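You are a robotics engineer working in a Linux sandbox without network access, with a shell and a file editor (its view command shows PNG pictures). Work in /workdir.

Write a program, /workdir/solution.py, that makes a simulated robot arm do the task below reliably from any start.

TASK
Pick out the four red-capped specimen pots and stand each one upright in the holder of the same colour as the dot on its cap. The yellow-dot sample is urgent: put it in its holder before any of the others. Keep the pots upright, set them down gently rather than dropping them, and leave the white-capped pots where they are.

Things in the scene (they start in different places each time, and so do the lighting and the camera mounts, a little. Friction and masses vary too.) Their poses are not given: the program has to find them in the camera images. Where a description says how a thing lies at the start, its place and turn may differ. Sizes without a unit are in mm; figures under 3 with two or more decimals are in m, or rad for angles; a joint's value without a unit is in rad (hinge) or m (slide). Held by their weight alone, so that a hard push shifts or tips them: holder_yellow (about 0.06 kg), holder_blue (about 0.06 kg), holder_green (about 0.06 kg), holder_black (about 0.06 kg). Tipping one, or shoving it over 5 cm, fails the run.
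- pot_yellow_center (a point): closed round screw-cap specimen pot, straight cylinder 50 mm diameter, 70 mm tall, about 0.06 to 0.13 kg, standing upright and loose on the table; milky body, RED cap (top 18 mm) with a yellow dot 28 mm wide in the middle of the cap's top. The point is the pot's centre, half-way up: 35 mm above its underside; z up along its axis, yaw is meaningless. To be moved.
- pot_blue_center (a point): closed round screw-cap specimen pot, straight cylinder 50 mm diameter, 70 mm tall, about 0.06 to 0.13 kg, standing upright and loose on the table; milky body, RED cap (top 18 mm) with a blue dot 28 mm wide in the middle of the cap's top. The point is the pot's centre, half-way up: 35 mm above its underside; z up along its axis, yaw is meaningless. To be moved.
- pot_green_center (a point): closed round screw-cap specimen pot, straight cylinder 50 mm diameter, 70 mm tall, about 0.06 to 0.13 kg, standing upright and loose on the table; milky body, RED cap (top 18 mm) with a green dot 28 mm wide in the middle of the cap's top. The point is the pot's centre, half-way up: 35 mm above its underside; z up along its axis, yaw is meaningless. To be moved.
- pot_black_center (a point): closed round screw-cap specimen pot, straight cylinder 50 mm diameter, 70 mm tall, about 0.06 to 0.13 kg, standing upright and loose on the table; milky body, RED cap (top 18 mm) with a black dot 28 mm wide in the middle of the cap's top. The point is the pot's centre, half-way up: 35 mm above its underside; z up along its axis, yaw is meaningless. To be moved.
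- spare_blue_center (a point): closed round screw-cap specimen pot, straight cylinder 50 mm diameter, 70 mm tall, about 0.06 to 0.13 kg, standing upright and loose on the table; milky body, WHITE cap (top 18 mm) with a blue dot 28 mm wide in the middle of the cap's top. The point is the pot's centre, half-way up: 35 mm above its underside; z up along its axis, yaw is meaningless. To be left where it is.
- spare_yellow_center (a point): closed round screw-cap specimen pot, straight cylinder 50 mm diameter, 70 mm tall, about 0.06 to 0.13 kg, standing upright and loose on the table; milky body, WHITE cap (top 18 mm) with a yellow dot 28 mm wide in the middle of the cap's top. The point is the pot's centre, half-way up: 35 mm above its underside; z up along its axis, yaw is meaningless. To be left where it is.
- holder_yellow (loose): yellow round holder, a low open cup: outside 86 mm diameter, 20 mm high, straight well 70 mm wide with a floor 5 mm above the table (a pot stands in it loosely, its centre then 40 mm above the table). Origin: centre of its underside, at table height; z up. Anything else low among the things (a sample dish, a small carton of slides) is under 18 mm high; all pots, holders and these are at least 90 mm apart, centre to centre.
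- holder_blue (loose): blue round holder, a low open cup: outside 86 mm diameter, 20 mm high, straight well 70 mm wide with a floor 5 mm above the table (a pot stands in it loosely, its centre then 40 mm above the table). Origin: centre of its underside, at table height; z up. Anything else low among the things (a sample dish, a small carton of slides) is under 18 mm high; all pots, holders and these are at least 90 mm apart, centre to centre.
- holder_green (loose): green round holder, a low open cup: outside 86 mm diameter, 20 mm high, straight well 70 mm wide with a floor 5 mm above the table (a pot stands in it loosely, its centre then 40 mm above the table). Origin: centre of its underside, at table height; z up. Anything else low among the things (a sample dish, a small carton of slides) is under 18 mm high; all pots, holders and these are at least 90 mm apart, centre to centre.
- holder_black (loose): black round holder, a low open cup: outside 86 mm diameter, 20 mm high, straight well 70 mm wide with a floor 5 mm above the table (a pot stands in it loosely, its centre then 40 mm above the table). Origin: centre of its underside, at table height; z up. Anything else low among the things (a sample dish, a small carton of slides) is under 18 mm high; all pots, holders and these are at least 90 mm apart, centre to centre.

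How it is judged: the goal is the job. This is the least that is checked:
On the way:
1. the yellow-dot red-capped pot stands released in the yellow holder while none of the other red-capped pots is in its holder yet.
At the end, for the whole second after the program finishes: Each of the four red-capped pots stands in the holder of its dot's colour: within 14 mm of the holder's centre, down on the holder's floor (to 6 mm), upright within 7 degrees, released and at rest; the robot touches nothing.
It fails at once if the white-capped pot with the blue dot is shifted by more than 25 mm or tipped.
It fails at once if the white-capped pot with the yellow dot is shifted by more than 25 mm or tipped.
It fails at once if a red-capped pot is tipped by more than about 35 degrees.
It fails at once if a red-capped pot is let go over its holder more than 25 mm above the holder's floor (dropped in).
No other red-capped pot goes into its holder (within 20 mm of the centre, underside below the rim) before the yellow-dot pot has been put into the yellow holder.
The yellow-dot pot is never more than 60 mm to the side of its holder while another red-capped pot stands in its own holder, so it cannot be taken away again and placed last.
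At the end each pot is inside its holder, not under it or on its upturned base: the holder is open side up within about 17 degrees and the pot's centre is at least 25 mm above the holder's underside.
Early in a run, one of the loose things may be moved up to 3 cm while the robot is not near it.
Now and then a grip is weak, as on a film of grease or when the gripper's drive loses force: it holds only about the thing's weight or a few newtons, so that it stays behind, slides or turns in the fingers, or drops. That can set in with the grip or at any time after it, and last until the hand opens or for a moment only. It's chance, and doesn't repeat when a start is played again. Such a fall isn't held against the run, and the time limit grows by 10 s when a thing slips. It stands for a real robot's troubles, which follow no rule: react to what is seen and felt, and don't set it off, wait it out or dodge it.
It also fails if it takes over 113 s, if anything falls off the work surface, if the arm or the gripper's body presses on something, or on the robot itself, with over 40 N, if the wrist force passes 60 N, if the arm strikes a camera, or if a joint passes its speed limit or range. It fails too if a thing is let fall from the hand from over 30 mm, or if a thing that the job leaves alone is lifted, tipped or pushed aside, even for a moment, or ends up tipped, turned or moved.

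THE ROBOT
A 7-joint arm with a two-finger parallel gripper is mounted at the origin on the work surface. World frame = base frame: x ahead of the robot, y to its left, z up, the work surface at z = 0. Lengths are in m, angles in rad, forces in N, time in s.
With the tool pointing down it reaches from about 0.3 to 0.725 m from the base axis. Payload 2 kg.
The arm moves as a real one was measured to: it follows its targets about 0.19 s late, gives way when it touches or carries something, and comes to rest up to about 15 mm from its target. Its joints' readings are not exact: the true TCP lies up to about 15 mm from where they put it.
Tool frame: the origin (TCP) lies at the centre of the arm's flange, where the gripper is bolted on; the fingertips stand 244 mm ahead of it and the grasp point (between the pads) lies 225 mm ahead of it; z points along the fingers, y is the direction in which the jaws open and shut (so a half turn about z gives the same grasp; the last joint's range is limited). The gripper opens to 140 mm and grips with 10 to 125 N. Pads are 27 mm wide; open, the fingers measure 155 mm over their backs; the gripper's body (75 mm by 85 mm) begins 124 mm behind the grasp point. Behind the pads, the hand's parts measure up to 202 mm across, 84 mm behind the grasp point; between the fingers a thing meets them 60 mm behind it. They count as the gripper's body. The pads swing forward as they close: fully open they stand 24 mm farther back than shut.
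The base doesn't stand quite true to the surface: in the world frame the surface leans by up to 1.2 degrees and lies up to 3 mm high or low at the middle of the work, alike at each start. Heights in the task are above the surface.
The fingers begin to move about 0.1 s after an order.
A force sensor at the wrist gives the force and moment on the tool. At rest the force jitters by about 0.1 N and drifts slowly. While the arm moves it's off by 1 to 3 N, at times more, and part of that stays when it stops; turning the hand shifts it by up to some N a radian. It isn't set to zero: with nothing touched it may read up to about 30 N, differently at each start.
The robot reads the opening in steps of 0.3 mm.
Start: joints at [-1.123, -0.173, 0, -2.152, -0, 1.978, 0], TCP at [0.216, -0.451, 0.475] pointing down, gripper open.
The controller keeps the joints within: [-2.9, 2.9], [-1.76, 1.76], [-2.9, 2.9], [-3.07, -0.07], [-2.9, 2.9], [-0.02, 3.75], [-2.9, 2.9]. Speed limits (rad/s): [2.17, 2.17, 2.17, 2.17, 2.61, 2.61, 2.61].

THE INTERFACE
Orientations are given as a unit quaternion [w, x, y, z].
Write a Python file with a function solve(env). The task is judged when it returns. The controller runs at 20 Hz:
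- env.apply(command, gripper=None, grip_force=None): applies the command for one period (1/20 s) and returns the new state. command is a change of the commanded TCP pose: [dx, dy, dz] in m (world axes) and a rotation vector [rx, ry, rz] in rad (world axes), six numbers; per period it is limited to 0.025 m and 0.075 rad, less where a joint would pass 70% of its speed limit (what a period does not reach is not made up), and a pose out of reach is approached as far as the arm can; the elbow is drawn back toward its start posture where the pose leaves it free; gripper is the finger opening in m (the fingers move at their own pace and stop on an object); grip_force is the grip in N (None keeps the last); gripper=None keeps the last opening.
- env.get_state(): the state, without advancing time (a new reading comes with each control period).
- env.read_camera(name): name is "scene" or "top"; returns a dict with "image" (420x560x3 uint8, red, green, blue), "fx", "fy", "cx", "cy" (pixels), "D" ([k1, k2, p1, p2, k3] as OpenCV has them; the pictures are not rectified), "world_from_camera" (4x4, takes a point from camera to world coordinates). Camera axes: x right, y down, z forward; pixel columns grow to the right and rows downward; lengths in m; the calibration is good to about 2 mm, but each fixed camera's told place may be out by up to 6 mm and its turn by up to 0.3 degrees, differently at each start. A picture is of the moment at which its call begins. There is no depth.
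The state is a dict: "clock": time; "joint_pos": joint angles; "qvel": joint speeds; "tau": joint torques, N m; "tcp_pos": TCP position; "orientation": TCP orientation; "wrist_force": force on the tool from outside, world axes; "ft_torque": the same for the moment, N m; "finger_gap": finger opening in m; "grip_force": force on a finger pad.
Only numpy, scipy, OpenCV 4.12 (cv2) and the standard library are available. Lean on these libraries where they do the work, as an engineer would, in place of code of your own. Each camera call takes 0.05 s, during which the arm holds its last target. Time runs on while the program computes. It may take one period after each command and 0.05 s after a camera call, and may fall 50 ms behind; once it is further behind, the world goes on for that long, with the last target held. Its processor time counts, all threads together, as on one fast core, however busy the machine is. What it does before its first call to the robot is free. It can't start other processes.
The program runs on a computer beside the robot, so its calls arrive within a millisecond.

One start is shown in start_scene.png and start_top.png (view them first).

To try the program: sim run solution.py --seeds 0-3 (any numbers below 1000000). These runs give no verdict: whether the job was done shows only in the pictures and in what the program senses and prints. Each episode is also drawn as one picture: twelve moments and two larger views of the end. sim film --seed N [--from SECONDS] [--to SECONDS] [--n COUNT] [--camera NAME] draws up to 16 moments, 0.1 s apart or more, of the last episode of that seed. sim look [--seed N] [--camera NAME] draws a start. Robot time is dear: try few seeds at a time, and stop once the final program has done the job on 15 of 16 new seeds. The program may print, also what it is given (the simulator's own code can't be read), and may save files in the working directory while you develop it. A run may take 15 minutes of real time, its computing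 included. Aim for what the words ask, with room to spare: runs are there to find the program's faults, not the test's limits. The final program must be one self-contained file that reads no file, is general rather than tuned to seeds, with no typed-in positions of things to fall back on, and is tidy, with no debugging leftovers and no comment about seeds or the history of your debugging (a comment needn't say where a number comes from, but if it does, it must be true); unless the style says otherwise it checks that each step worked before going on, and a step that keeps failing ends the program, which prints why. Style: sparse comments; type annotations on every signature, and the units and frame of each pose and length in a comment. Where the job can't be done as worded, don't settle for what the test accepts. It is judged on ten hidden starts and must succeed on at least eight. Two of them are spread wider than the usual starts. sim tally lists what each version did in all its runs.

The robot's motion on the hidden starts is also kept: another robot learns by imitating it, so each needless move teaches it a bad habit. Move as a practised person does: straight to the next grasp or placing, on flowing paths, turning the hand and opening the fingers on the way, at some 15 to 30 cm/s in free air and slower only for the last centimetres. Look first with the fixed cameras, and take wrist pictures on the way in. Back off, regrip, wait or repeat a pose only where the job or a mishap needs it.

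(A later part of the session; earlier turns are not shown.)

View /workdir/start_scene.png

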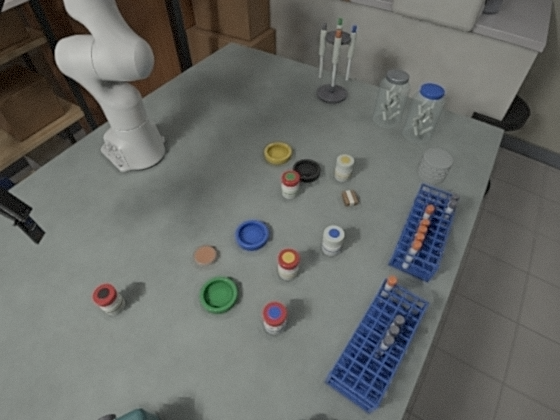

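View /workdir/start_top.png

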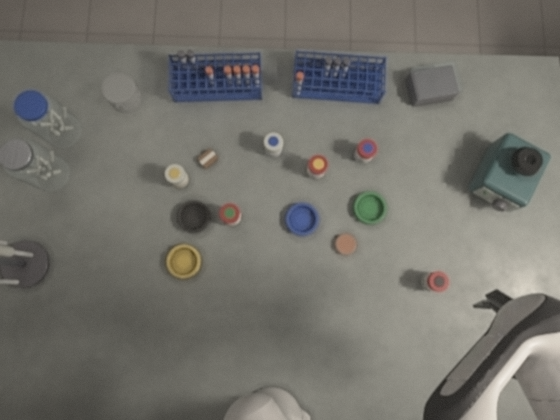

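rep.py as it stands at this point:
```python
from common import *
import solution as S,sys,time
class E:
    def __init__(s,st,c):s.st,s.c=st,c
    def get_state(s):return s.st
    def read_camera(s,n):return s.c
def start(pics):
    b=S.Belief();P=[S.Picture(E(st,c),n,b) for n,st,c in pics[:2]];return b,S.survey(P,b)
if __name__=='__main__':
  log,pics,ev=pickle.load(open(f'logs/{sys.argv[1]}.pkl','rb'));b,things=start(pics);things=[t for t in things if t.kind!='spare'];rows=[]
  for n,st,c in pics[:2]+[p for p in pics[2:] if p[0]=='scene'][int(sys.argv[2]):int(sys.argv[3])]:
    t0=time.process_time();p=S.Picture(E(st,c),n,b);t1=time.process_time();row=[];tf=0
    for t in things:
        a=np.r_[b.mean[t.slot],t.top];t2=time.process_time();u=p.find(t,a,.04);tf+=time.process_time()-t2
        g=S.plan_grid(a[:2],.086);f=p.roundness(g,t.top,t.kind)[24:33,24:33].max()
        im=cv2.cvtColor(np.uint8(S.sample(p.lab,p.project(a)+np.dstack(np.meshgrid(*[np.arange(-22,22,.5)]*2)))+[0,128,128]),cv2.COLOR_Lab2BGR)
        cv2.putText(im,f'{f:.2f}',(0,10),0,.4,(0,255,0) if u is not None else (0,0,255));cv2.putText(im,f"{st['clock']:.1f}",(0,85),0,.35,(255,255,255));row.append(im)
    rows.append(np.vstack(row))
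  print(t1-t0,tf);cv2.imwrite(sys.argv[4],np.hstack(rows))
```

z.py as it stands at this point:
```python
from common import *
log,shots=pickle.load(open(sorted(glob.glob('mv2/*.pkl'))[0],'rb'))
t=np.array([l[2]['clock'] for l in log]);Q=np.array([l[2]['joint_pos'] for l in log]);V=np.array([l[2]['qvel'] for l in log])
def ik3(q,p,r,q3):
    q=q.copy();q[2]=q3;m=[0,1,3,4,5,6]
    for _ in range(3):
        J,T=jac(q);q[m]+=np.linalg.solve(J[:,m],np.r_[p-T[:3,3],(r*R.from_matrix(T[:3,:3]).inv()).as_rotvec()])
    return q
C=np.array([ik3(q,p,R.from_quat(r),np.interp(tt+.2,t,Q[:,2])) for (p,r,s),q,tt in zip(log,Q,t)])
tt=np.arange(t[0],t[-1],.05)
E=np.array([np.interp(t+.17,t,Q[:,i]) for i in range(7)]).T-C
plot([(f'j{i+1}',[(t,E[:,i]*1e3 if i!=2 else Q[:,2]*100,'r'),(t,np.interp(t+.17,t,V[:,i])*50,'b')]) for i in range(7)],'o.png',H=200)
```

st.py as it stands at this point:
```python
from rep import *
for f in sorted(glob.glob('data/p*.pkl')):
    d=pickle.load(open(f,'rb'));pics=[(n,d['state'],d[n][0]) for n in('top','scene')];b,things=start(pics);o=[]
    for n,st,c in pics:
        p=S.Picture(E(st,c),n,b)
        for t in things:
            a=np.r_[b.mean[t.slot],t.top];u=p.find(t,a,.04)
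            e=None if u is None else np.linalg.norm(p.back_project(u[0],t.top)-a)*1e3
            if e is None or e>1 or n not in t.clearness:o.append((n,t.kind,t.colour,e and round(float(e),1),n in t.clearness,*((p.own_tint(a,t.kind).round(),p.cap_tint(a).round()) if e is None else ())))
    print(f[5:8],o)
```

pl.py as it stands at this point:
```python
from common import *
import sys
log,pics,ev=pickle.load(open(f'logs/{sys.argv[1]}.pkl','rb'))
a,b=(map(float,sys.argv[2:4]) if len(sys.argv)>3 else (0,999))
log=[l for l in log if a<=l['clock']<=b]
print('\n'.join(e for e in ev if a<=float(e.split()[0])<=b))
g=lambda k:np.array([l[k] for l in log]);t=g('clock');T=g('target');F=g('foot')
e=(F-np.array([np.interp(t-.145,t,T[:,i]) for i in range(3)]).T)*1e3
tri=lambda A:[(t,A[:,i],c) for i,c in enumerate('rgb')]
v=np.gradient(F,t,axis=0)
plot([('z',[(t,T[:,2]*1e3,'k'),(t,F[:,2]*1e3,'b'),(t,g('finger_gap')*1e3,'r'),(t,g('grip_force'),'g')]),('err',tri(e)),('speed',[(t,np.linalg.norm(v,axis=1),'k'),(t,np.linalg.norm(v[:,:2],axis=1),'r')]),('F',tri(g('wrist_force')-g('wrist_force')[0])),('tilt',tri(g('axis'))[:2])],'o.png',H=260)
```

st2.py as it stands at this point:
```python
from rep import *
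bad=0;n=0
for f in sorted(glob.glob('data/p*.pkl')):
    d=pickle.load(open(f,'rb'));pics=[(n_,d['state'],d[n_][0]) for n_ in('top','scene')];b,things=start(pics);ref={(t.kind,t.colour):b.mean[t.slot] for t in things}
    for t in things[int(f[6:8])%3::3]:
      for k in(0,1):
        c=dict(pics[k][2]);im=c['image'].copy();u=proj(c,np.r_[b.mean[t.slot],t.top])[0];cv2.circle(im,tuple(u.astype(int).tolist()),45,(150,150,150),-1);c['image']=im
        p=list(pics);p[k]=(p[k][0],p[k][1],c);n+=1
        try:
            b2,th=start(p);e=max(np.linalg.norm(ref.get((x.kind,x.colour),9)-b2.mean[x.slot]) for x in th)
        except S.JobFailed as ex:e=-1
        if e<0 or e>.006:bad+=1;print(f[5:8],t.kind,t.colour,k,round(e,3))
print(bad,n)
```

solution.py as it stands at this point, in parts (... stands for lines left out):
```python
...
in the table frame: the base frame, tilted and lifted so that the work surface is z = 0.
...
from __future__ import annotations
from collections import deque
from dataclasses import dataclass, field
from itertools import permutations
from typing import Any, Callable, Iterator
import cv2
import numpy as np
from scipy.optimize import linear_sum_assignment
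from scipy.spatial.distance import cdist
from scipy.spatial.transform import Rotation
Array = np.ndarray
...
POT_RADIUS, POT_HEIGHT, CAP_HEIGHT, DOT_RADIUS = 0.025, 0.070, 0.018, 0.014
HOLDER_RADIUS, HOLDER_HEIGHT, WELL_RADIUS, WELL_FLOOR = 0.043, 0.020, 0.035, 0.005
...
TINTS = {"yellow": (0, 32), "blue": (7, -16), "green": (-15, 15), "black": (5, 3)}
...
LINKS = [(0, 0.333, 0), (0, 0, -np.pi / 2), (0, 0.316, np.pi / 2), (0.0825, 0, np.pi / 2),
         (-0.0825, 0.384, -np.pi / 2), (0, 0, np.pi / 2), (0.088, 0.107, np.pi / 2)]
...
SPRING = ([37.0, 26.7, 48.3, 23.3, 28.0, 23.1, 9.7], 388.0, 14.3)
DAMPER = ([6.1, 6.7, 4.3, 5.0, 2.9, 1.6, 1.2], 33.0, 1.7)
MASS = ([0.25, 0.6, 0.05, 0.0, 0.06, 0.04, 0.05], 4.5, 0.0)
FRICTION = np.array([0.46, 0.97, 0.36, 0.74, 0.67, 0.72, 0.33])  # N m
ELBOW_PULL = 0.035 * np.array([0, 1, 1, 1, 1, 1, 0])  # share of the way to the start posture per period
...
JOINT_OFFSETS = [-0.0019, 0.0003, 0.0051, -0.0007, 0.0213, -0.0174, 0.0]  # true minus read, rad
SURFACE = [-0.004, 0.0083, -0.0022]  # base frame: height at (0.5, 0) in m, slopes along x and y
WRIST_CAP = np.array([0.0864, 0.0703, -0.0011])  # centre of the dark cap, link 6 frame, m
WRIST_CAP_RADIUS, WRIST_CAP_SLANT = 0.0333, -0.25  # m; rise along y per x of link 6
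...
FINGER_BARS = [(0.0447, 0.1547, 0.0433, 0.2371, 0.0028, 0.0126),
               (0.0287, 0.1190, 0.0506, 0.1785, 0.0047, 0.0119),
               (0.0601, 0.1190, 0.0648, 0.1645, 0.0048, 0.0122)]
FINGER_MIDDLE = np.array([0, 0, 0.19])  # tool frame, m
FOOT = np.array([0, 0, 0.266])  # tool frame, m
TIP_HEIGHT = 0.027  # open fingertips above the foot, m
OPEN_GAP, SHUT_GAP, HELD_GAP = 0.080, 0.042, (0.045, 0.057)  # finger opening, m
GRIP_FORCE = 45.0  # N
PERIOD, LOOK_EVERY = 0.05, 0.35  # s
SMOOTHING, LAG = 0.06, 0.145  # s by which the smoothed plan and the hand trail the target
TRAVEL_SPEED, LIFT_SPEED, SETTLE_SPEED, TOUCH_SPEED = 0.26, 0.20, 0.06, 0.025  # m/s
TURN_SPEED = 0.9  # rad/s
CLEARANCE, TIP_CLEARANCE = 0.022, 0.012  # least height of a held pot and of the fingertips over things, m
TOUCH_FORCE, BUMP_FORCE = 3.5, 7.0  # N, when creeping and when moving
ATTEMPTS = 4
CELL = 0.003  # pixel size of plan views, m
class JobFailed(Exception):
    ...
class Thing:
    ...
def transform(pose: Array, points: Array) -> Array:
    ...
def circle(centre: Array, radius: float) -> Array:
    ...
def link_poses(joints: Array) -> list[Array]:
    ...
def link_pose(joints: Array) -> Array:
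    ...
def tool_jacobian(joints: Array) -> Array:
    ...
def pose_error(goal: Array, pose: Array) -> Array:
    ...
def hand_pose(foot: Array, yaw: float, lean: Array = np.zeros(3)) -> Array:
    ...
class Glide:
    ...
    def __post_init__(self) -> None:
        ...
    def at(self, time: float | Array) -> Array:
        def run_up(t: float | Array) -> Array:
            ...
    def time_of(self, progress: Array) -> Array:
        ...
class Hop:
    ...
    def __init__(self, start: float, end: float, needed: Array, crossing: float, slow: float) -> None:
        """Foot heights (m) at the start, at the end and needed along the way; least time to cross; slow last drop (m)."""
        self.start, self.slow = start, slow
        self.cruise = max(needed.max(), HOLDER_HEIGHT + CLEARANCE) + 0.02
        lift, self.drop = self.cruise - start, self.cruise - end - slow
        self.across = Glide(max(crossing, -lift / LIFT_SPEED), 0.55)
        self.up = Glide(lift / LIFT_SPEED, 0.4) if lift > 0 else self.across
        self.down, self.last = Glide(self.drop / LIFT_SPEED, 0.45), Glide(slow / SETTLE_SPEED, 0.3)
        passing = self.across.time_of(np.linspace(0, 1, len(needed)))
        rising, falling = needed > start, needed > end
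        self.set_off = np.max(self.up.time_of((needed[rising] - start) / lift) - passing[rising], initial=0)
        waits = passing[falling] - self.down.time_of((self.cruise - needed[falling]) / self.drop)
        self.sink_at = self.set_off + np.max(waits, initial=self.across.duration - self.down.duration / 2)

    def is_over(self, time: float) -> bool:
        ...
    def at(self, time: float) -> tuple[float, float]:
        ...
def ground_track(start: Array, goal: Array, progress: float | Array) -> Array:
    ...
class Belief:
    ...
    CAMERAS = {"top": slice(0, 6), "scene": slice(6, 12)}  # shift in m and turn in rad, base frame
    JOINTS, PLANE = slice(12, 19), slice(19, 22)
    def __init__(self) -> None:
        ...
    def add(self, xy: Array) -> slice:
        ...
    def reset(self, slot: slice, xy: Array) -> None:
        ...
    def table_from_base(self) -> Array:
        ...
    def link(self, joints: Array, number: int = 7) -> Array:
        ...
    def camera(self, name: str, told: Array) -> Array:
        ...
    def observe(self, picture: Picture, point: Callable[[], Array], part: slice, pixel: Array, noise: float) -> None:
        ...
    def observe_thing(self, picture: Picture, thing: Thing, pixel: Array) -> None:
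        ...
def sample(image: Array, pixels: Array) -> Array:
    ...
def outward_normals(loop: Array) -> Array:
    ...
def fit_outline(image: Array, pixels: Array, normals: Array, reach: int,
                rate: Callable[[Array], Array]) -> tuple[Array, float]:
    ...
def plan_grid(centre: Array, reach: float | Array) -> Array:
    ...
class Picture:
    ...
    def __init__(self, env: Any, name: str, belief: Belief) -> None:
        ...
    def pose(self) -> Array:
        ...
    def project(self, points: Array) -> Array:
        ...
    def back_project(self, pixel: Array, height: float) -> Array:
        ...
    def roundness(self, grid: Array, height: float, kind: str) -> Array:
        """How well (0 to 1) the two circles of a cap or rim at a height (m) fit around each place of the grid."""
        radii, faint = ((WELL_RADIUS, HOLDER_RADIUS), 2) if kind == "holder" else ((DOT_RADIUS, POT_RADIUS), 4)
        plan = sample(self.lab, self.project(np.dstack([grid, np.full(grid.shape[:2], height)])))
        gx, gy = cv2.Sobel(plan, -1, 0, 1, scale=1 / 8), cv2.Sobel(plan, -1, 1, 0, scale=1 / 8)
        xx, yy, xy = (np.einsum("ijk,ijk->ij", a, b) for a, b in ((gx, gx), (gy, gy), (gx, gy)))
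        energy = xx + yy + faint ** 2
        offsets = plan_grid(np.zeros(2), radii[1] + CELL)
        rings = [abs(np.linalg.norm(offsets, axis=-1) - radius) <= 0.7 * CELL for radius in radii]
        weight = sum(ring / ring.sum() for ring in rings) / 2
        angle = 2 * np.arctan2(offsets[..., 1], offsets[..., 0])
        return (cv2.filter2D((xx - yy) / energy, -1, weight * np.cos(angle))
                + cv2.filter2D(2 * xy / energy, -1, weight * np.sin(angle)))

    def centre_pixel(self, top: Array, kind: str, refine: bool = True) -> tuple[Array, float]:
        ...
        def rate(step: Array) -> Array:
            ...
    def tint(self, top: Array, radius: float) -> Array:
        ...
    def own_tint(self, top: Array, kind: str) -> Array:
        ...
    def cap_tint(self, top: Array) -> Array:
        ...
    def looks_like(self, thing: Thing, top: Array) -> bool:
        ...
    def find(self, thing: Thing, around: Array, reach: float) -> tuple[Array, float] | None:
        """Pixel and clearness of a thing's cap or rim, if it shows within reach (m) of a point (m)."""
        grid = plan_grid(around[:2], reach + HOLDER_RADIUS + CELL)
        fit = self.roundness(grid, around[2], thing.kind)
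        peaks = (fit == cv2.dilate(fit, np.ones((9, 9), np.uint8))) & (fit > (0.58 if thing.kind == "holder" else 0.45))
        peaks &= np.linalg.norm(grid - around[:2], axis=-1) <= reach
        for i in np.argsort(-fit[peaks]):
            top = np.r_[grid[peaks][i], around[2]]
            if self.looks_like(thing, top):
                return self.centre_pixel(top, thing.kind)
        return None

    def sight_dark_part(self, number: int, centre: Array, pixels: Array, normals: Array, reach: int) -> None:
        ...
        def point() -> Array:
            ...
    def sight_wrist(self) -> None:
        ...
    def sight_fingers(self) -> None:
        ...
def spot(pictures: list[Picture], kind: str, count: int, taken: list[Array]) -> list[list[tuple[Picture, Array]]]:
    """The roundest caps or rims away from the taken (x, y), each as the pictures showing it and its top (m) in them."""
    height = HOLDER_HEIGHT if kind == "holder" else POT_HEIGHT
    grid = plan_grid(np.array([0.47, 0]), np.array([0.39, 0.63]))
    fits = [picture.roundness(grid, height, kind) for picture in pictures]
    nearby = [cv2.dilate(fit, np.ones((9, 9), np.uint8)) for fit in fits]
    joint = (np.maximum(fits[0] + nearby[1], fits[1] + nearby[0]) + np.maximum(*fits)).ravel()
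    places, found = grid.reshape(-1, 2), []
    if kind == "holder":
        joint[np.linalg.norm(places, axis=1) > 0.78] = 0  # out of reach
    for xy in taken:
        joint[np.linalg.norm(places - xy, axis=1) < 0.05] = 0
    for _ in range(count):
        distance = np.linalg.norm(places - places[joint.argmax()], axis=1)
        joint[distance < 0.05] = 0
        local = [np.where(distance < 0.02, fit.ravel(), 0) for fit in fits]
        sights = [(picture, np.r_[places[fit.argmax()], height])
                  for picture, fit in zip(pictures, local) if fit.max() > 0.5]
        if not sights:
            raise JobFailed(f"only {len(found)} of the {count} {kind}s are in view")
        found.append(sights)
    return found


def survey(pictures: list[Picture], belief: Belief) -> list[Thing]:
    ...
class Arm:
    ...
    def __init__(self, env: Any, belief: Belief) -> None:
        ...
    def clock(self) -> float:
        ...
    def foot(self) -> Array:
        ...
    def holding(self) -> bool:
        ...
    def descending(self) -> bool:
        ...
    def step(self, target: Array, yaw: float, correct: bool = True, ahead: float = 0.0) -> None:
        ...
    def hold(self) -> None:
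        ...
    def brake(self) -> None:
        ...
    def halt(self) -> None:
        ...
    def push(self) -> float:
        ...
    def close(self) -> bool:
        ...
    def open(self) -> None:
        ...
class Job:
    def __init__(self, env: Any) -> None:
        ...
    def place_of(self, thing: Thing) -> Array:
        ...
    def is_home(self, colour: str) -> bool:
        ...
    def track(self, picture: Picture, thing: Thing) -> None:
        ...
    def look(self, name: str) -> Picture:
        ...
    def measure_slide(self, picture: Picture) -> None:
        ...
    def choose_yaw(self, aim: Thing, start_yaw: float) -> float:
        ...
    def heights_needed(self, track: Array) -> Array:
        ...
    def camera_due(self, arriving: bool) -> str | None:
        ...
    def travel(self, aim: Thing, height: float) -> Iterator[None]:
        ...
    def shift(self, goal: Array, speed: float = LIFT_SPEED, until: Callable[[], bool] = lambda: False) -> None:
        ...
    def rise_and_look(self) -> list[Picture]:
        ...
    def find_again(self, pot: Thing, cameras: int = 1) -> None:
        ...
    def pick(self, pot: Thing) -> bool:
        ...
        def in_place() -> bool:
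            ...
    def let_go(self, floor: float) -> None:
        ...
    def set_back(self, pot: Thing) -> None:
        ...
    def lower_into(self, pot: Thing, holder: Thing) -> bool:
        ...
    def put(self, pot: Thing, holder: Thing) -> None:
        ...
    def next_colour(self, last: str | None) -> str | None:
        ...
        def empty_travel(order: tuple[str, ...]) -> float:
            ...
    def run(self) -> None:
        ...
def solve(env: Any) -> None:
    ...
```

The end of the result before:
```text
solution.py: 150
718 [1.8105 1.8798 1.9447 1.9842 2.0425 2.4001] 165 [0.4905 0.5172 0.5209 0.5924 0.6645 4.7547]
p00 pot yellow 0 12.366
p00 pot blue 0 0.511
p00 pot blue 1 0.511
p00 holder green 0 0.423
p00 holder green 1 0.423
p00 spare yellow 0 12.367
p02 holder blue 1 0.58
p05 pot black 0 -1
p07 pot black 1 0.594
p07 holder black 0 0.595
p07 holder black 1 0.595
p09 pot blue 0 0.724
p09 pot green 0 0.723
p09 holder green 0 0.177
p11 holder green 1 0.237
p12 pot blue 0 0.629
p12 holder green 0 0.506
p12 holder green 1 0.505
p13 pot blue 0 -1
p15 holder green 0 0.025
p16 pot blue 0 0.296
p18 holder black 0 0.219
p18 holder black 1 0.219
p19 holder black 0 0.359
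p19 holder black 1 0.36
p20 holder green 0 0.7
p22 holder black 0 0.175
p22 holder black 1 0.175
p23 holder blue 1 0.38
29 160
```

```bash
cd /workdir; python3 - <<'E'
s=open('solution.py').read()
def rep(a,b):
    global s
    assert a in s,a
    s=s.replace(a,b)
rep('''"""How well (0 to 1) the two circles of a cap or rim at a height (m) fit around each place of the grid."""''','''"""How well (0 to 1) each of the two circles of a cap or rim at a height (m) fits around the grid's places."""''')
rep('''        weight = sum(ring / ring.sum() for ring in rings) / 2
''','')
rep('''        return (cv2.filter2D((xx - yy) / energy, -1, weight * np.cos(angle))
                + cv2.filter2D(2 * xy / energy, -1, weight * np.sin(angle)))''','''        return np.array([cv2.filter2D((xx - yy) / energy, -1, ring * np.cos(angle) / ring.sum())
                         + cv2.filter2D(2 * xy / energy, -1, ring * np.sin(angle) / ring.sum()) for ring in rings])''')
rep("self.roundness(grid, around[2], thing.kind)","self.roundness(grid, around[2], thing.kind).mean(axis=0)")
rep('''    fits = [picture.roundness(grid, height, kind) for picture in pictures]
''','''    circles = np.array([picture.roundness(grid, height, kind) for picture in pictures])
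    fits, both = circles.mean(axis=1), circles.min(axis=1)
''')
rep("for fit in fits]\n    joint = (np.maximum(fits[0] + nearby[1], fits[1] + nearby[0]) + np.maximum(*fits)).ravel()","for fit in both]\n    joint = (np.maximum(both[0] + WW * nearby[1], both[1] + WW * nearby[0])).ravel()")
rep('''"""Foot heights (m) at the start, at the end and needed along the way; least time to cross; slow last drop (m)."""''','''"""Foot heights (m) at start and end and needed on the way; least time to cross; slow last drop (m)."""''')
open('solution.py','w').write(s)
E
cat > st3.py <<'E'
from rep import *
S.WW=.3
grid=S.plan_grid(np.array([0.47, 0]), np.array([0.39, 0.63]));out={}
for f in sorted(glob.glob('data/p*.pkl')):
    d=pickle.load(open(f,'rb'));pics=[(n_,d['state'],d[n_][0]) for n_ in('top','scene')];b,things=start(pics)
    for n,st,c in pics:
        p=S.Picture(E(st,c),n,S.Belief())
        for kind,h in(('pot',.07),('holder',.02)):
            r=p.roundness(grid,h,kind);D=[np.linalg.norm(grid-b.mean[t.slot],axis=-1) for t in things if (t.kind=='holder')==(kind=='holder')]
            far=np.min(D,0)>.05
            if kind=='holder':far&=(np.min([np.linalg.norm(grid-b.mean[t.slot],axis=-1) for t in things],0)>.05)&(np.linalg.norm(grid,axis=-1)<.78)
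            for nm,m in(('mean',r.mean(0)),('min',r.min(0))):
                o=out.setdefault((n,kind,nm),[[],[],[]]);o[0]+=[m[x<.02].max() for x in D];o[1].append(m[far].max());o[2].append(grid[far][m[far].argmax()])
for k,(a,b,c) in out.items():print(k,np.percentile(a,[0,3,10,50]).round(2),np.percentile(b,[50,90,100]).round(2),c[np.argmax(b)])
E
python3 st3.py; for w in 0.2 0.5; do sed "s/^bad=0/S.WW=$w;bad=0/" st2.py > z.py; python3 z.py; done
```

```text
('top', 'pot', 'mean') [0.68 0.72 0.75 0.83] [0.58 0.62 0.69] [ 0.653 -0.102]
('top', 'pot', 'min') [0.63 0.65 0.69 0.76] [0.46 0.52 0.59] [ 0.653 -0.102]
('top', 'holder', 'mean') [0.71 0.74 0.78 0.87] [0.57 0.63 0.64] [ 0.479 -0.288]
('top', 'holder', 'min') [0.63 0.7  0.74 0.86] [0.49 0.54 0.58] [ 0.479 -0.285]
('scene', 'pot', 'mean') [0.54 0.59 0.69 0.84] [0.52 0.57 0.64] [ 0.65  -0.267]
('scene', 'pot', 'min') [0.51 0.55 0.62 0.79] [0.4  0.52 0.54] [ 0.686 -0.129]
('scene', 'holder', 'mean') [0.67 0.71 0.76 0.85] [0.48 0.53 0.58] [ 0.701 -0.021]
('scene', 'holder', 'min') [0.62 0.67 0.72 0.82] [0.4  0.45 0.52] [0.581 0.495]
p00 pot yellow 0 12.366
p05 pot black 0 -1
p09 holder green 0 0.017
p12 pot blue 0 0.017
p15 holder green 0 0.025
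5 160
p00 pot yellow 0 12.366
p00 holder green 0 0.423
p05 pot black 0 0.161
p07 holder black 0 0.595
p07 holder black 1 0.595
p09 holder green 0 0.017
p12 pot blue 0 0.017
p15 holder green 0 0.025
p18 holder black 0 0.219
p20 holder green 0 0.7
10 160
```

```bash
cd /workdir; cp probe.py probe4.py; sim run probe4.py --seeds 100-115 | tail -1; cat > st4.py <<'E'
from rep import *
S.WW=.5
grid=S.plan_grid(np.array([0.47, 0]), np.array([0.39, 0.63]));out={};X=[]
for f in sorted(glob.glob('data/p*.pkl')):
    d=pickle.load(open(f,'rb'));pics=[(n_,d['state'],d[n_][0]) for n_ in('top','scene')];b,things=start(pics);X+=[b.mean[t.slot] for t in things if t.kind!='spare']
    P=[S.Picture(E(st,c),n,S.Belief()) for n,st,c in pics]
    for kind,h in(('pot',.07),('holder',.02)):
        r=[p.roundness(grid,h,kind).min(0) for p in P];nb=[cv2.dilate(x,np.ones((9,9),'uint8')) for x in r];D=[np.linalg.norm(grid-b.mean[t.slot],axis=-1) for t in things if (t.kind=='holder')==(kind=='holder')]
        far=np.min(D,0)>.05
        if kind=='holder':far&=(np.min([np.linalg.norm(grid-b.mean[t.slot],axis=-1) for t in things],0)>.05)&(np.linalg.norm(grid,axis=-1)<.78)
        for w in(.2,.3,.5,1):
            m=np.maximum(r[0]+w*nb[1],r[1]+w*nb[0]);out.setdefault((kind,w),[]).append(min(m[x<.02].max() for x in D)/m[far].max())
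for k,a in out.items():print(k,np.sort(a)[:4])
X=np.array(X);print(X.min(0),X.max(0),np.sort(np.hypot(*X.T))[[0,1,-3,-2,-1]])
E
python3 st4.py
```

```text
16 run
('pot', 0.2) [1.4355 1.4651 1.4752 1.5054]
('pot', 0.3) [1.463  1.5477 1.5517 1.5851]
('pot', 0.5) [1.5132 1.6499 1.7044 1.7348]
('pot', 1) [1.6978 1.8217 1.9266 2.0028]
('holder', 0.2) [1.37   1.3889 1.4277 1.4463]
('holder', 0.3) [1.4013 1.4025 1.4516 1.4587]
('holder', 0.5) [1.4254 1.4545 1.4584 1.4605]
('holder', 1) [1.456  1.4629 1.4655 1.4677]
[ 0.3363 -0.4338] [0.7157 0.4441] [0.4198 0.4213 0.7165 0.7192 0.7218]
```

```bash
cd /workdir; sed -i 's/joint = (np.maximum(both\[0\] + WW \* nearby\[1\], both\[1\] + WW \* nearby\[0\])).ravel()/joint = np.maximum(both[0] + nearby[1] \/ 4, both[1] + nearby[0] \/ 4).ravel()/' solution.py; grep -c WW solution.py; python3 st.py | grep -v '\[\]' | cut -c1-220; sim run dev.py --seeds 20-23 | grep -v printed
```

```text
0
p00 [('top', 'spare', 'blue', 1.2, True), ('scene', 'holder', 'blue', 1.0, True)]
p02 [('scene', 'holder', 'yellow', 1.1, True)]
p03 [('top', 'holder', 'black', 1.0, True), ('scene', 'holder', 'black', 1.2, True)]
p09 [('scene', 'pot', 'black', 1.3, True), ('scene', 'holder', 'black', 1.1, True), ('scene', 'spare', 'blue', 1.1, True), ('scene', 'spare', 'yellow', 1.4, True)]
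p12 [('scene', 'pot', 'blue', 1.5, True), ('scene', 'holder', 'green', 1.0, True), ('scene', 'holder', 'black', 1.1, True)]
p14 [('scene', 'pot', 'yellow', 1.5, True)]
p16 [('scene', 'holder', 'blue', 1.1, True)]
p19 [('scene', 'pot', 'black', 1.9, True)]
p20 [('scene', 'holder', 'yellow', 1.1, True), ('scene', 'spare', 'blue', 1.5, True)]
p23 [('scene', 'pot', 'blue', 1.6, True)]
p26 [('top', 'spare', 'blue', 1.3, True), ('scene', 'spare', 'blue', 2.3, True)]
p27 [('scene', 'pot', 'green', 1.1, True), ('scene', 'spare', 'yellow', 1.0, True)]
p28 [('top', 'spare', 'yellow', 1.6, True)]
p29 [('scene', 'pot', 'yellow', 2.1, True)]
p33 [('top', 'pot', 'yellow', 1.5, True), ('scene', 'pot', 'yellow', 1.2, True), ('scene', 'holder', 'yellow', 1.0, True), ('scene', 'holder', 'blue', 1.0, True)]
p35 [('scene', 'pot', 'blue', 2.1, True), ('scene', 'pot', 'black', 2.0, True)]
p37 [('top', 'pot', 'blue', 1.9, True), ('top', 'spare', 'yellow', 1.1, True), ('scene', 'pot', 'yellow', 1.6, True), ('scene', 'spare', 'yellow', 1.5, True)]
p39 [('scene', 'pot', 'blue', 1.3, True)]
seed 20: ran (23.82 s, 0.28 s of it while the program computed)
  peaks (forces smoothed over 0.04 s; joint_speed as a share of its limit): {'wrist_N': 6.32, 'joint_speed': 0.43}
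    All four pots stand in their holders.
    log 16916
    3.00 PICK yellow True [ 0.6 -0.1  1.6] gap 48.7
    3.40 MOVED top holder blue [-18.4  -8.7]
    5.65 PUT yellow True [ 0.1 -0.5  5.6] slide 1.5
    7.65 PICK green True [0.1 0.4 1.8] gap 48.7
    9.90 PUT green True [ 0.6 -0.9  6.1] slide 3.5
    12.55 PICK black True [ 0.9 -0.8  1.2] gap 48.7
    16.00 PUT black True [ 0.3 -0.5  5.6] slide 0.0
    18.35 PICK blue True [ 1.3 -1.3  0.1] gap 48.7
    21.20 PUT blue True [0.1 0.4 5.6] slide 0.0
    22.45 END t:black 1.3 t:green 2.4 t:yellow 0.7 s:blue 1.5 s:black 1.9 s:green 2.3
seed 21: ran (29.82 s, 0.27 s of it while the program computed)
  peaks (forces smoothed over 0.04 s; joint_speed as a share of its limit): {'wrist_N': 6.73, 'joint_speed': 0.51}
    All four pots stand in their holders.
    log 16920
    3.75 PICK yellow True [ 0.2 -0.   2.6] gap 48.7
    4.15 MOVED top pot black [21.7 -1.4]
    7.05 PUT yellow True [ 0.6 -0.1  6.8] slide 3.5
    9.45 PICK green True [-0.4 -0.6  2.5] gap 48.7
    9.70 WEAK 6.6 z=2 v=[ 0.   0.  11.9]
    10.50 PUT green False [ -90.8 -225.8   -2.7] slide 0.0
    10.80 PICK green True [ 2.3 -1.3 -1.2] gap 48.7
    14.00 PUT green True [0.3 0.7 2.3] slide 0.0
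    16.20 PICK black True [ 0.9 -0.4  1.1] gap 48.7
    20.80 PUT black True [ 1.2 -1.2  3.2] slide 0.0
    24.05 PICK blue True [ 2.3 -0.   1.6] gap 48.7
    27.20 PUT blue True [-0.5  1.1  6.4] slide 1.5
    28.45 END t:green 2.7 t:yellow 2.0 s:green 2.1 s:blue 1.4 s:yellow 1.3
seed 22: ran (25.54 s, 0.19 s of it while the program computed)
  peaks (forces smoothed over 0.04 s; joint_speed as a share of its limit): {'wrist_N': 8.1, 'joint_speed': 0.53}
    All four pots stand in their holders.
    log 16918
    2.34 PICK yellow True [ 1.3 -1.   2. ] gap 48.7
    6.09 PUT yellow True [ 0.1 -0.4  4.9] slide 2.0
    8.39 PICK green True [-0.5  0.7  2.6] gap 48.7
    11.84 PUT green True [-0.1  0.4  6.9] slide 5.0
    14.19 PICK blue True [ 0.1 -2.   2.6] gap 48.7
    16.79 PUT blue True [ 0.1 -0.2  5.9] slide 1.0
    19.29 PICK black True [0.  1.3 3. ] gap 48.7
    22.99 PUT black True [ 0.2 -0.3  7.8] slide 4.5
    24.24 END t:blue 0.9 t:yellow 1.9 t:green 0.7 s:blue 1.6 s:yellow 1.7 s:black 0.9 s:green 0.8
seed 23: ran (25.58 s, 0.18 s of it while the program computed)
  peaks (forces smoothed over 0.04 s; joint_speed as a share of its limit): {'wrist_N': 7.41, 'joint_speed': 0.44}
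    All four pots stand in their holders.
    log 16917
    3.88 PICK yellow True [ 0.4 -1.1  2.7] gap 48.7
    4.28 MOVED top pot black [-13.5  -9.5]
    6.58 PUT yellow True [0.9 0.3 6.7] slide 0.0
    9.93 PICK green True [0.8 0.1 0.6] gap 48.7
    12.58 PUT green True [ 0.2 -0.1  5.6] slide 0.0
    14.58 PICK blue True [0.  0.6 1.2] gap 48.7
    17.43 PUT blue True [ 0.  -0.5  5.3] slide 1.0
    19.58 PICK black True [2.2 0.3 1.2] gap 48.7
    23.03 PUT black True [0.6 0.5 6.6] slide 1.0
    24.28 END t:black 1.2 t:blue 2.0 t:green 1.5 s:black 1.1 s:blue 0.7 s:green 2.0
seed 20 drawn, picture: /workdir/pics/film_78_20.png
seed 21 drawn, picture: /workdir/pics/film_78_21.png
seed 22 drawn, picture: /workdir/pics/film_78_22.png
seed 23 drawn, picture: /workdir/pics/film_78_23.png
4 run
```

```bash
cd /workdir; python3 pl.py 16920 0 17 > /dev/null; cp o.png o2.png; md5sum solution.py; sim run solution.py --seeds 200-203 | grep -v printed; sim run solution.py --seeds 204-207 | grep -v printed
cat > ends.py <<'E'
import cv2,glob,sys,numpy as np
ims=[cv2.imread(sorted(glob.glob(f'pics/film_*_{s}.png'))[-1])[675:] for s in range(int(sys.argv[1]),int(sys.argv[2])+1)]
ims=[np.hstack([i[30:380,60:540],i[60:410,680:1130]]) for i in ims]
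cv2.imwrite('o.png',np.vstack([np.hstack(ims[i:i+2]) for i in range(0,len(ims),2)]))
E
python3 ends.py 200 207
```

View /workdir/o.png

View /workdir/o2.png

```text
c6de0b7953934a3d2fe7fe65df8975f7  solution.py
seed 200: ran (24.07 s, 0.17 s of it while the program computed)
  peaks (forces smoothed over 0.04 s; joint_speed as a share of its limit): {'wrist_N': 8.68, 'joint_speed': 0.39}
    All four pots stand in their holders.
seed 201: ran (23.66 s, 0.16 s of it while the program computed)
  peaks (forces smoothed over 0.04 s; joint_speed as a share of its limit): {'wrist_N': 9.09, 'joint_speed': 0.52}
    All four pots stand in their holders.
seed 202: ran (26.32 s, 0.17 s of it while the program computed)
  peaks (forces smoothed over 0.04 s; joint_speed as a share of its limit): {'wrist_N': 8.35, 'joint_speed': 0.46}
    All four pots stand in their holders.
seed 203: ran (24.93 s, 0.18 s of it while the program computed)
  peaks (forces smoothed over 0.04 s; joint_speed as a share of its limit): {'wrist_N': 8.24, 'joint_speed': 0.39}
    All four pots stand in their holders.
seed 200 drawn, picture: /workdir/pics/film_82_200.png
seed 201 drawn, picture: /workdir/pics/film_82_201.png
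seed 202 drawn, picture: /workdir/pics/film_82_202.png
seed 203 drawn, picture: /workdir/pics/film_82_203.png
4 run
seed 204: ran (23.45 s, 0.15 s of it while the program computed)
  peaks (forces smoothed over 0.04 s; joint_speed as a share of its limit): {'wrist_N': 25.68, 'joint_speed': 0.41}
    All four pots stand in their holders.
seed 205: ran (26.07 s, 0.17 s of it while the program computed)
  peaks (forces smoothed over 0.04 s; joint_speed as a share of its limit): {'wrist_N': 8.55, 'joint_speed': 0.36}
    All four pots stand in their holders.
seed 206: ran (29.56 s, 0.16 s of it while the program computed)
  peaks (forces smoothed over 0.04 s; joint_speed as a share of its limit): {'wrist_N': 26.75, 'joint_speed': 0.31}
    All four pots stand in their holders.
seed 207: ran (23.6 s, 0.15 s of it while the program computed)
  peaks (forces smoothed over 0.04 s; joint_speed as a share of its limit): {'wrist_N': 7.36, 'joint_speed': 0.35}
    All four pots stand in their holders.
seed 204 drawn, picture: /workdir/pics/film_86_204.png
seed 205 drawn, picture: /workdir/pics/film_86_205.png
seed 206 drawn, picture: /workdir/pics/film_86_206.png
seed 207 drawn, picture: /workdir/pics/film_86_207.png
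4 run
```

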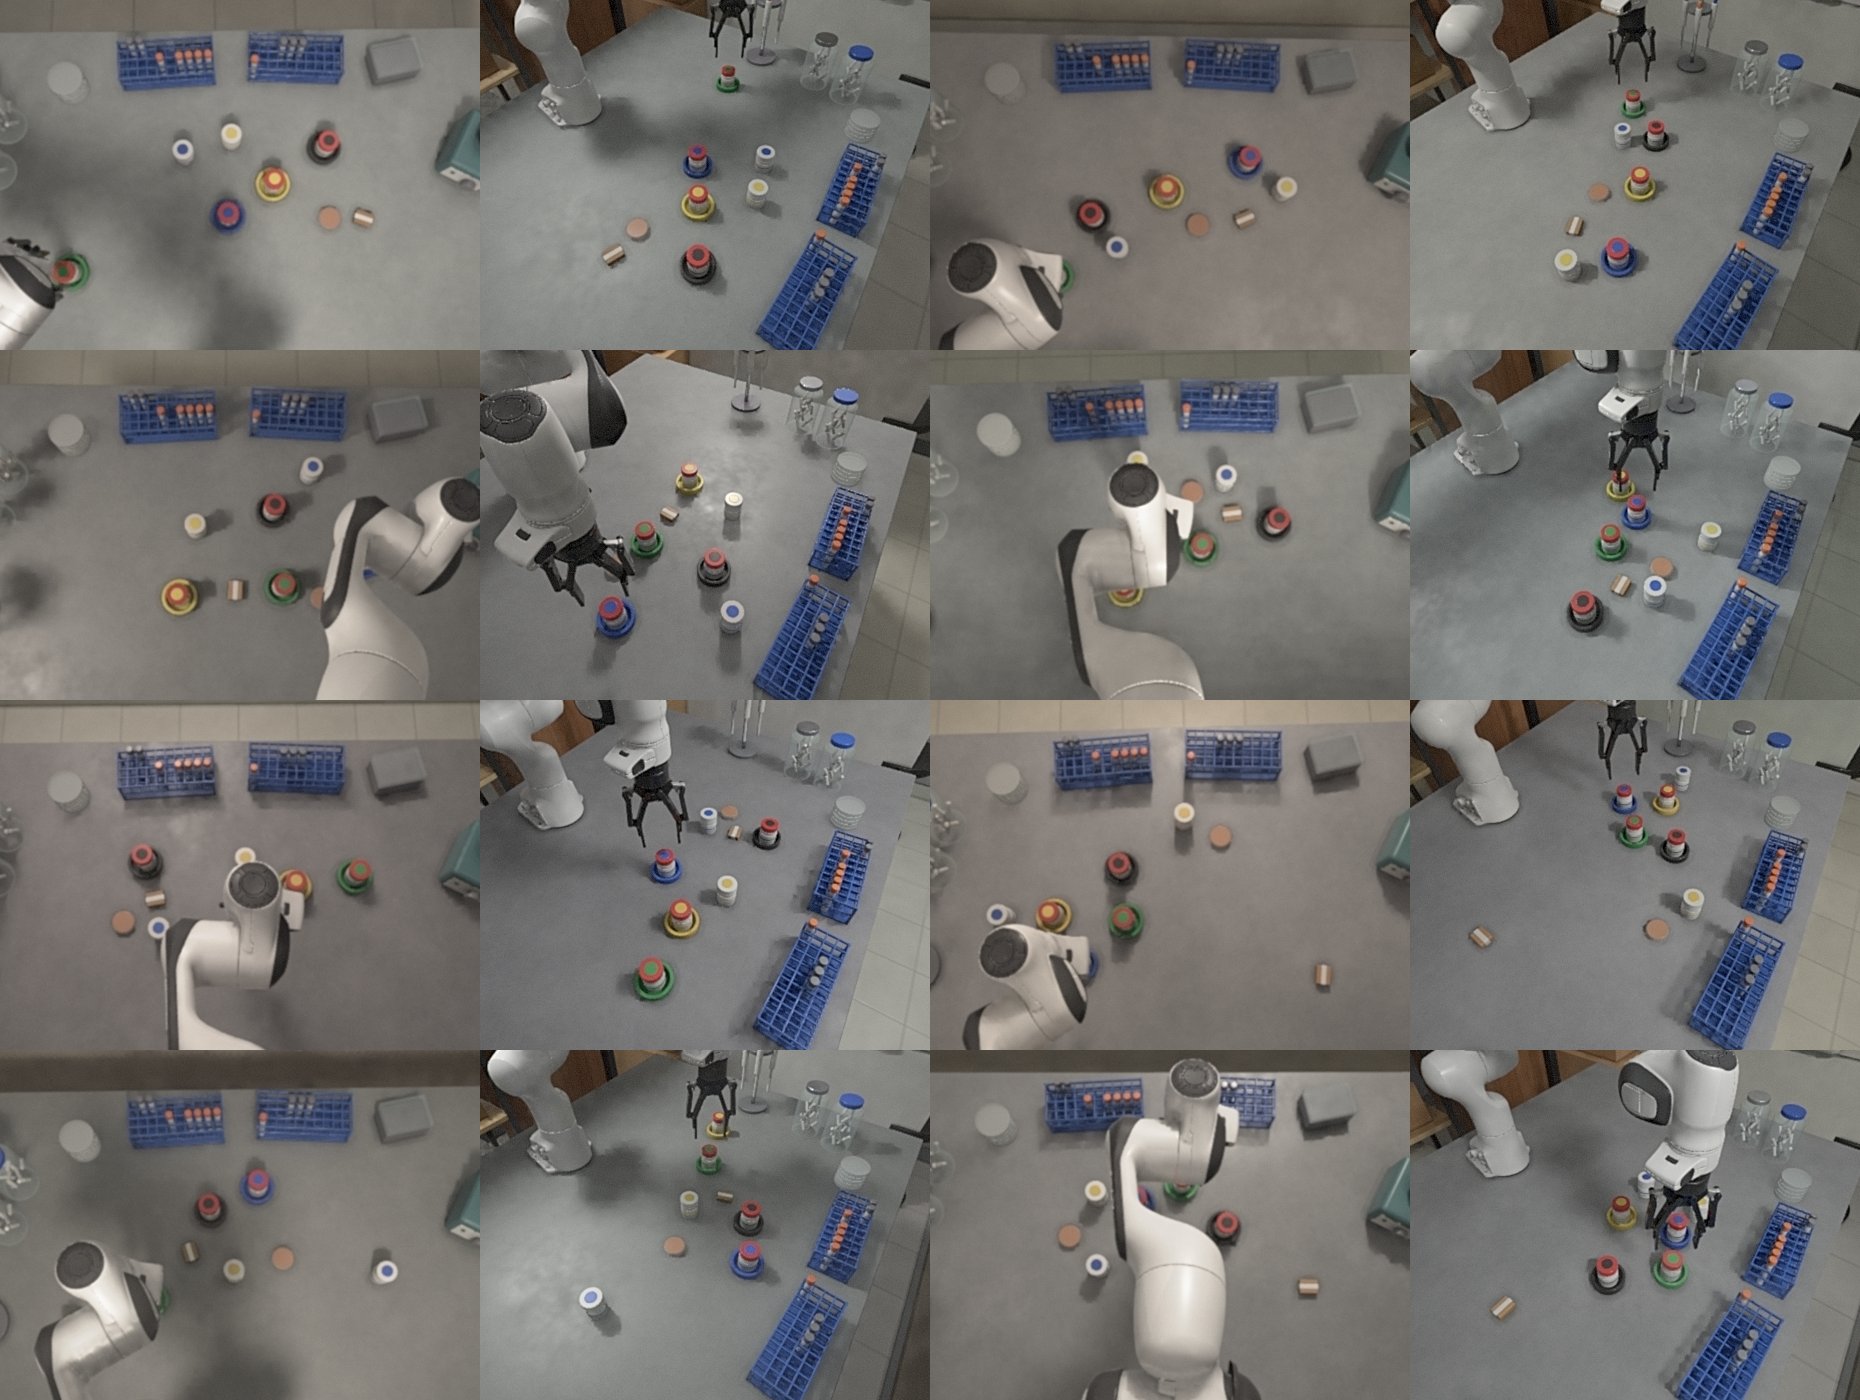

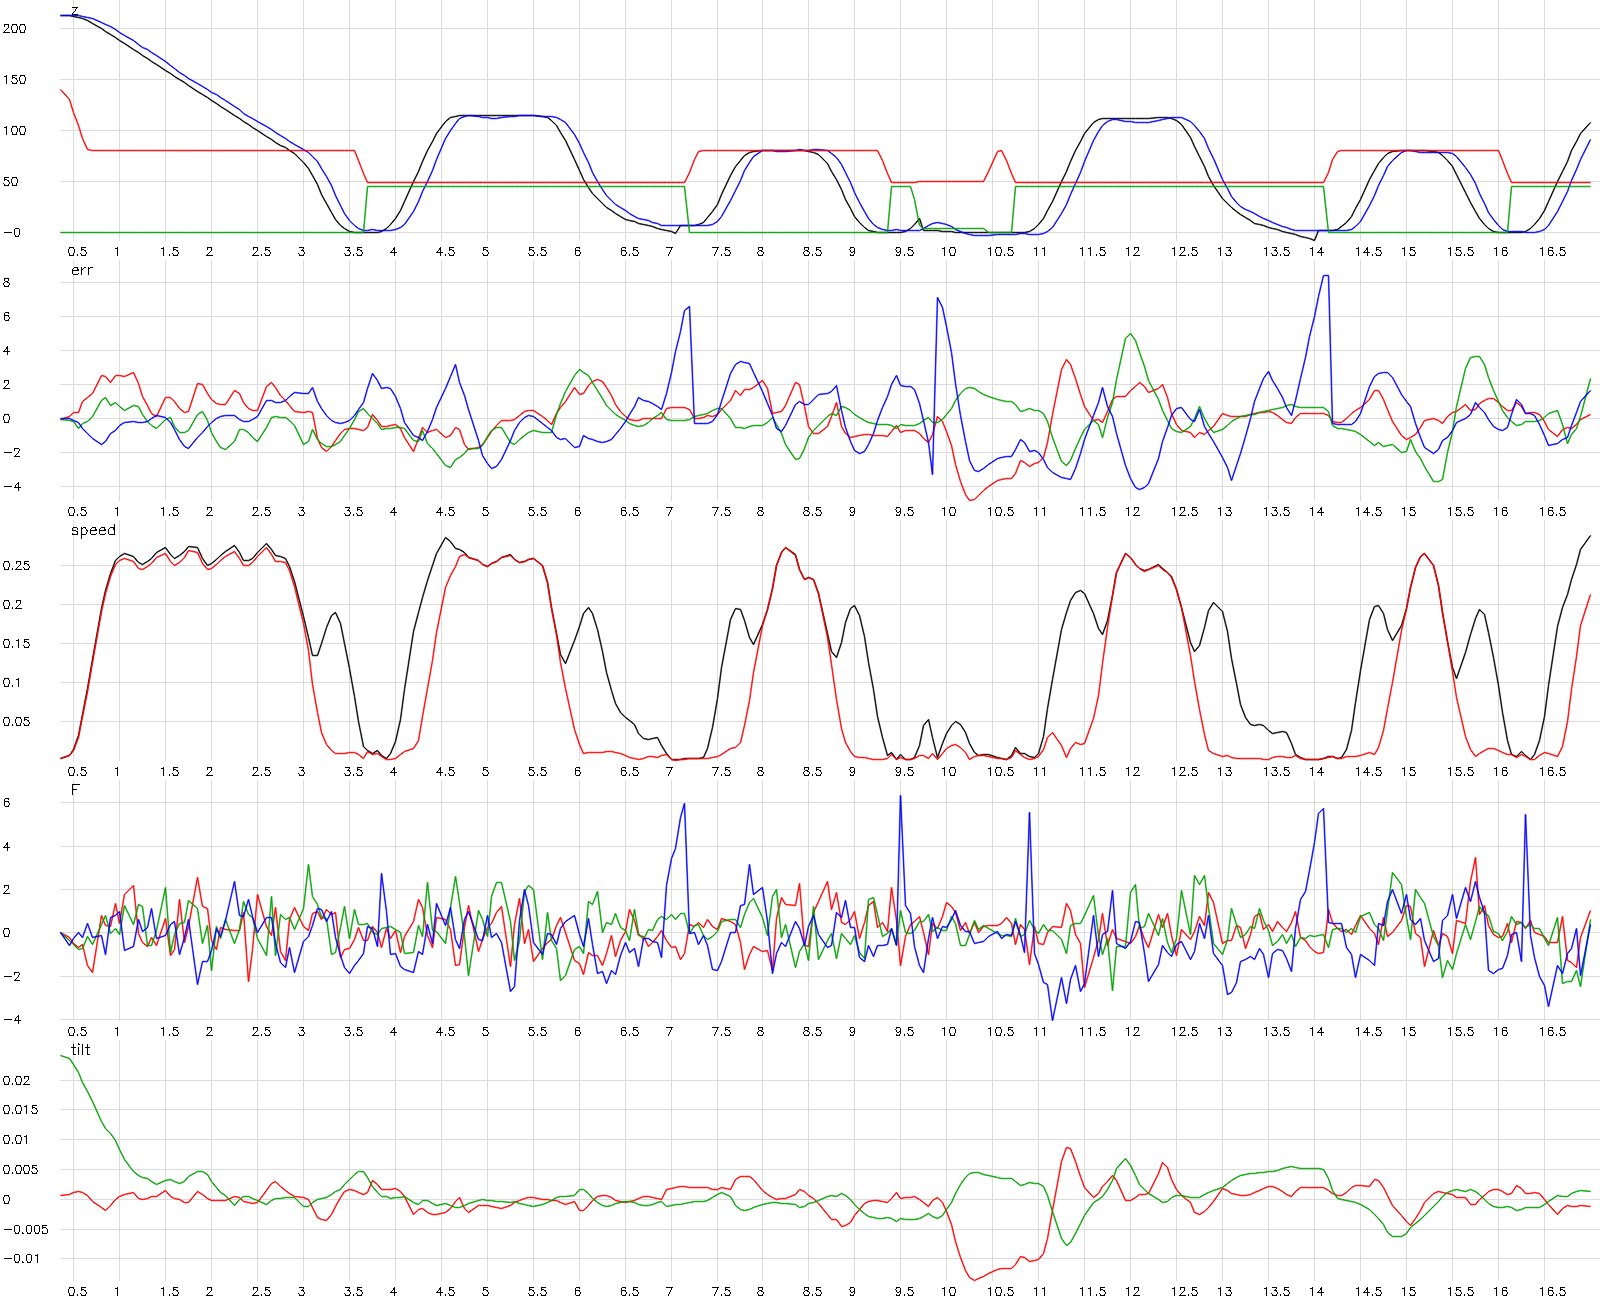

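```bash
cd /workdir; sim run dev.py --seeds 204,206 | grep -v printed
```

View /workdir/pics/film_86_206.png

```text
seed 204: ran (21.99 s, 0.14 s of it while the program computed)
  peaks (forces smoothed over 0.04 s; joint_speed as a share of its limit): {'wrist_N': 6.87, 'joint_speed': 0.41}
    All four pots stand in their holders.
    log 31855
    2.74 PICK yellow True [ 0.9 -1.1  2.2] gap 48.7
    5.14 PUT yellow True [ 0.3 -0.   7.1] slide 0.5
    7.29 PICK green True [ 1.6 -0.4  1.6] gap 48.7
    9.34 PUT green True [-0.2  0.4  6.4] slide 2.5
    11.69 PICK black True [ 0.9 -0.2  1.4] gap 48.7
    12.69 WEAK 18.6 z=110 v=[-2.9 25.8  0.4]
    14.84 PUT black True [-0.2  0.1  9.3] slide 3.5
    17.04 PICK blue True [ 1.4 -0.4  1.1] gap 48.7
    19.44 PUT blue True [ 0.7 -0.4  5. ] slide 0.5
    20.69 END t:black 1.0 t:green 0.8 t:yellow 1.1 s:black 0.7 s:green 0.3 s:yellow 1.4 s:blue 0.8
seed 206: ran (28.1 s, 0.2 s of it while the program computed)
  peaks (forces smoothed over 0.04 s; joint_speed as a share of its limit): {'wrist_N': 7.69, 'joint_speed': 0.31}
    All four pots stand in their holders.
    log 31856
    1.10 MOVED scene holder yellow [-13.2  13.9]
    3.40 PICK yellow True [0.4 0.1 2.1] gap 48.7
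    7.20 PUT yellow True [ 0.2 -0.5  5.5] slide 1.5
    9.60 PICK blue True [0.8 0.3 1.8] gap 48.7
    12.70 PUT blue True [ 0.2 -1.4  6.4] slide 0.0
    15.55 PICK black True [ 0.3 -1.7  2.2] gap 48.7
    19.00 PUT black True [-0.2  0.3  5.9] slide 1.0
    21.85 PICK green True [ 0.6 -0.9  1.7] gap 48.7
    25.55 PUT green True [ 0.1 -0.3  5.5] slide 3.5
    26.80 END t:blue 1.1 t:black 0.7 s:blue 0.4 s:black 0.8 s:yellow 1.3 s:green 2.3
seed 204 drawn, picture: /workdir/pics/film_88_204.png
seed 206 drawn, picture: /workdir/pics/film_88_206.png
2 run
```

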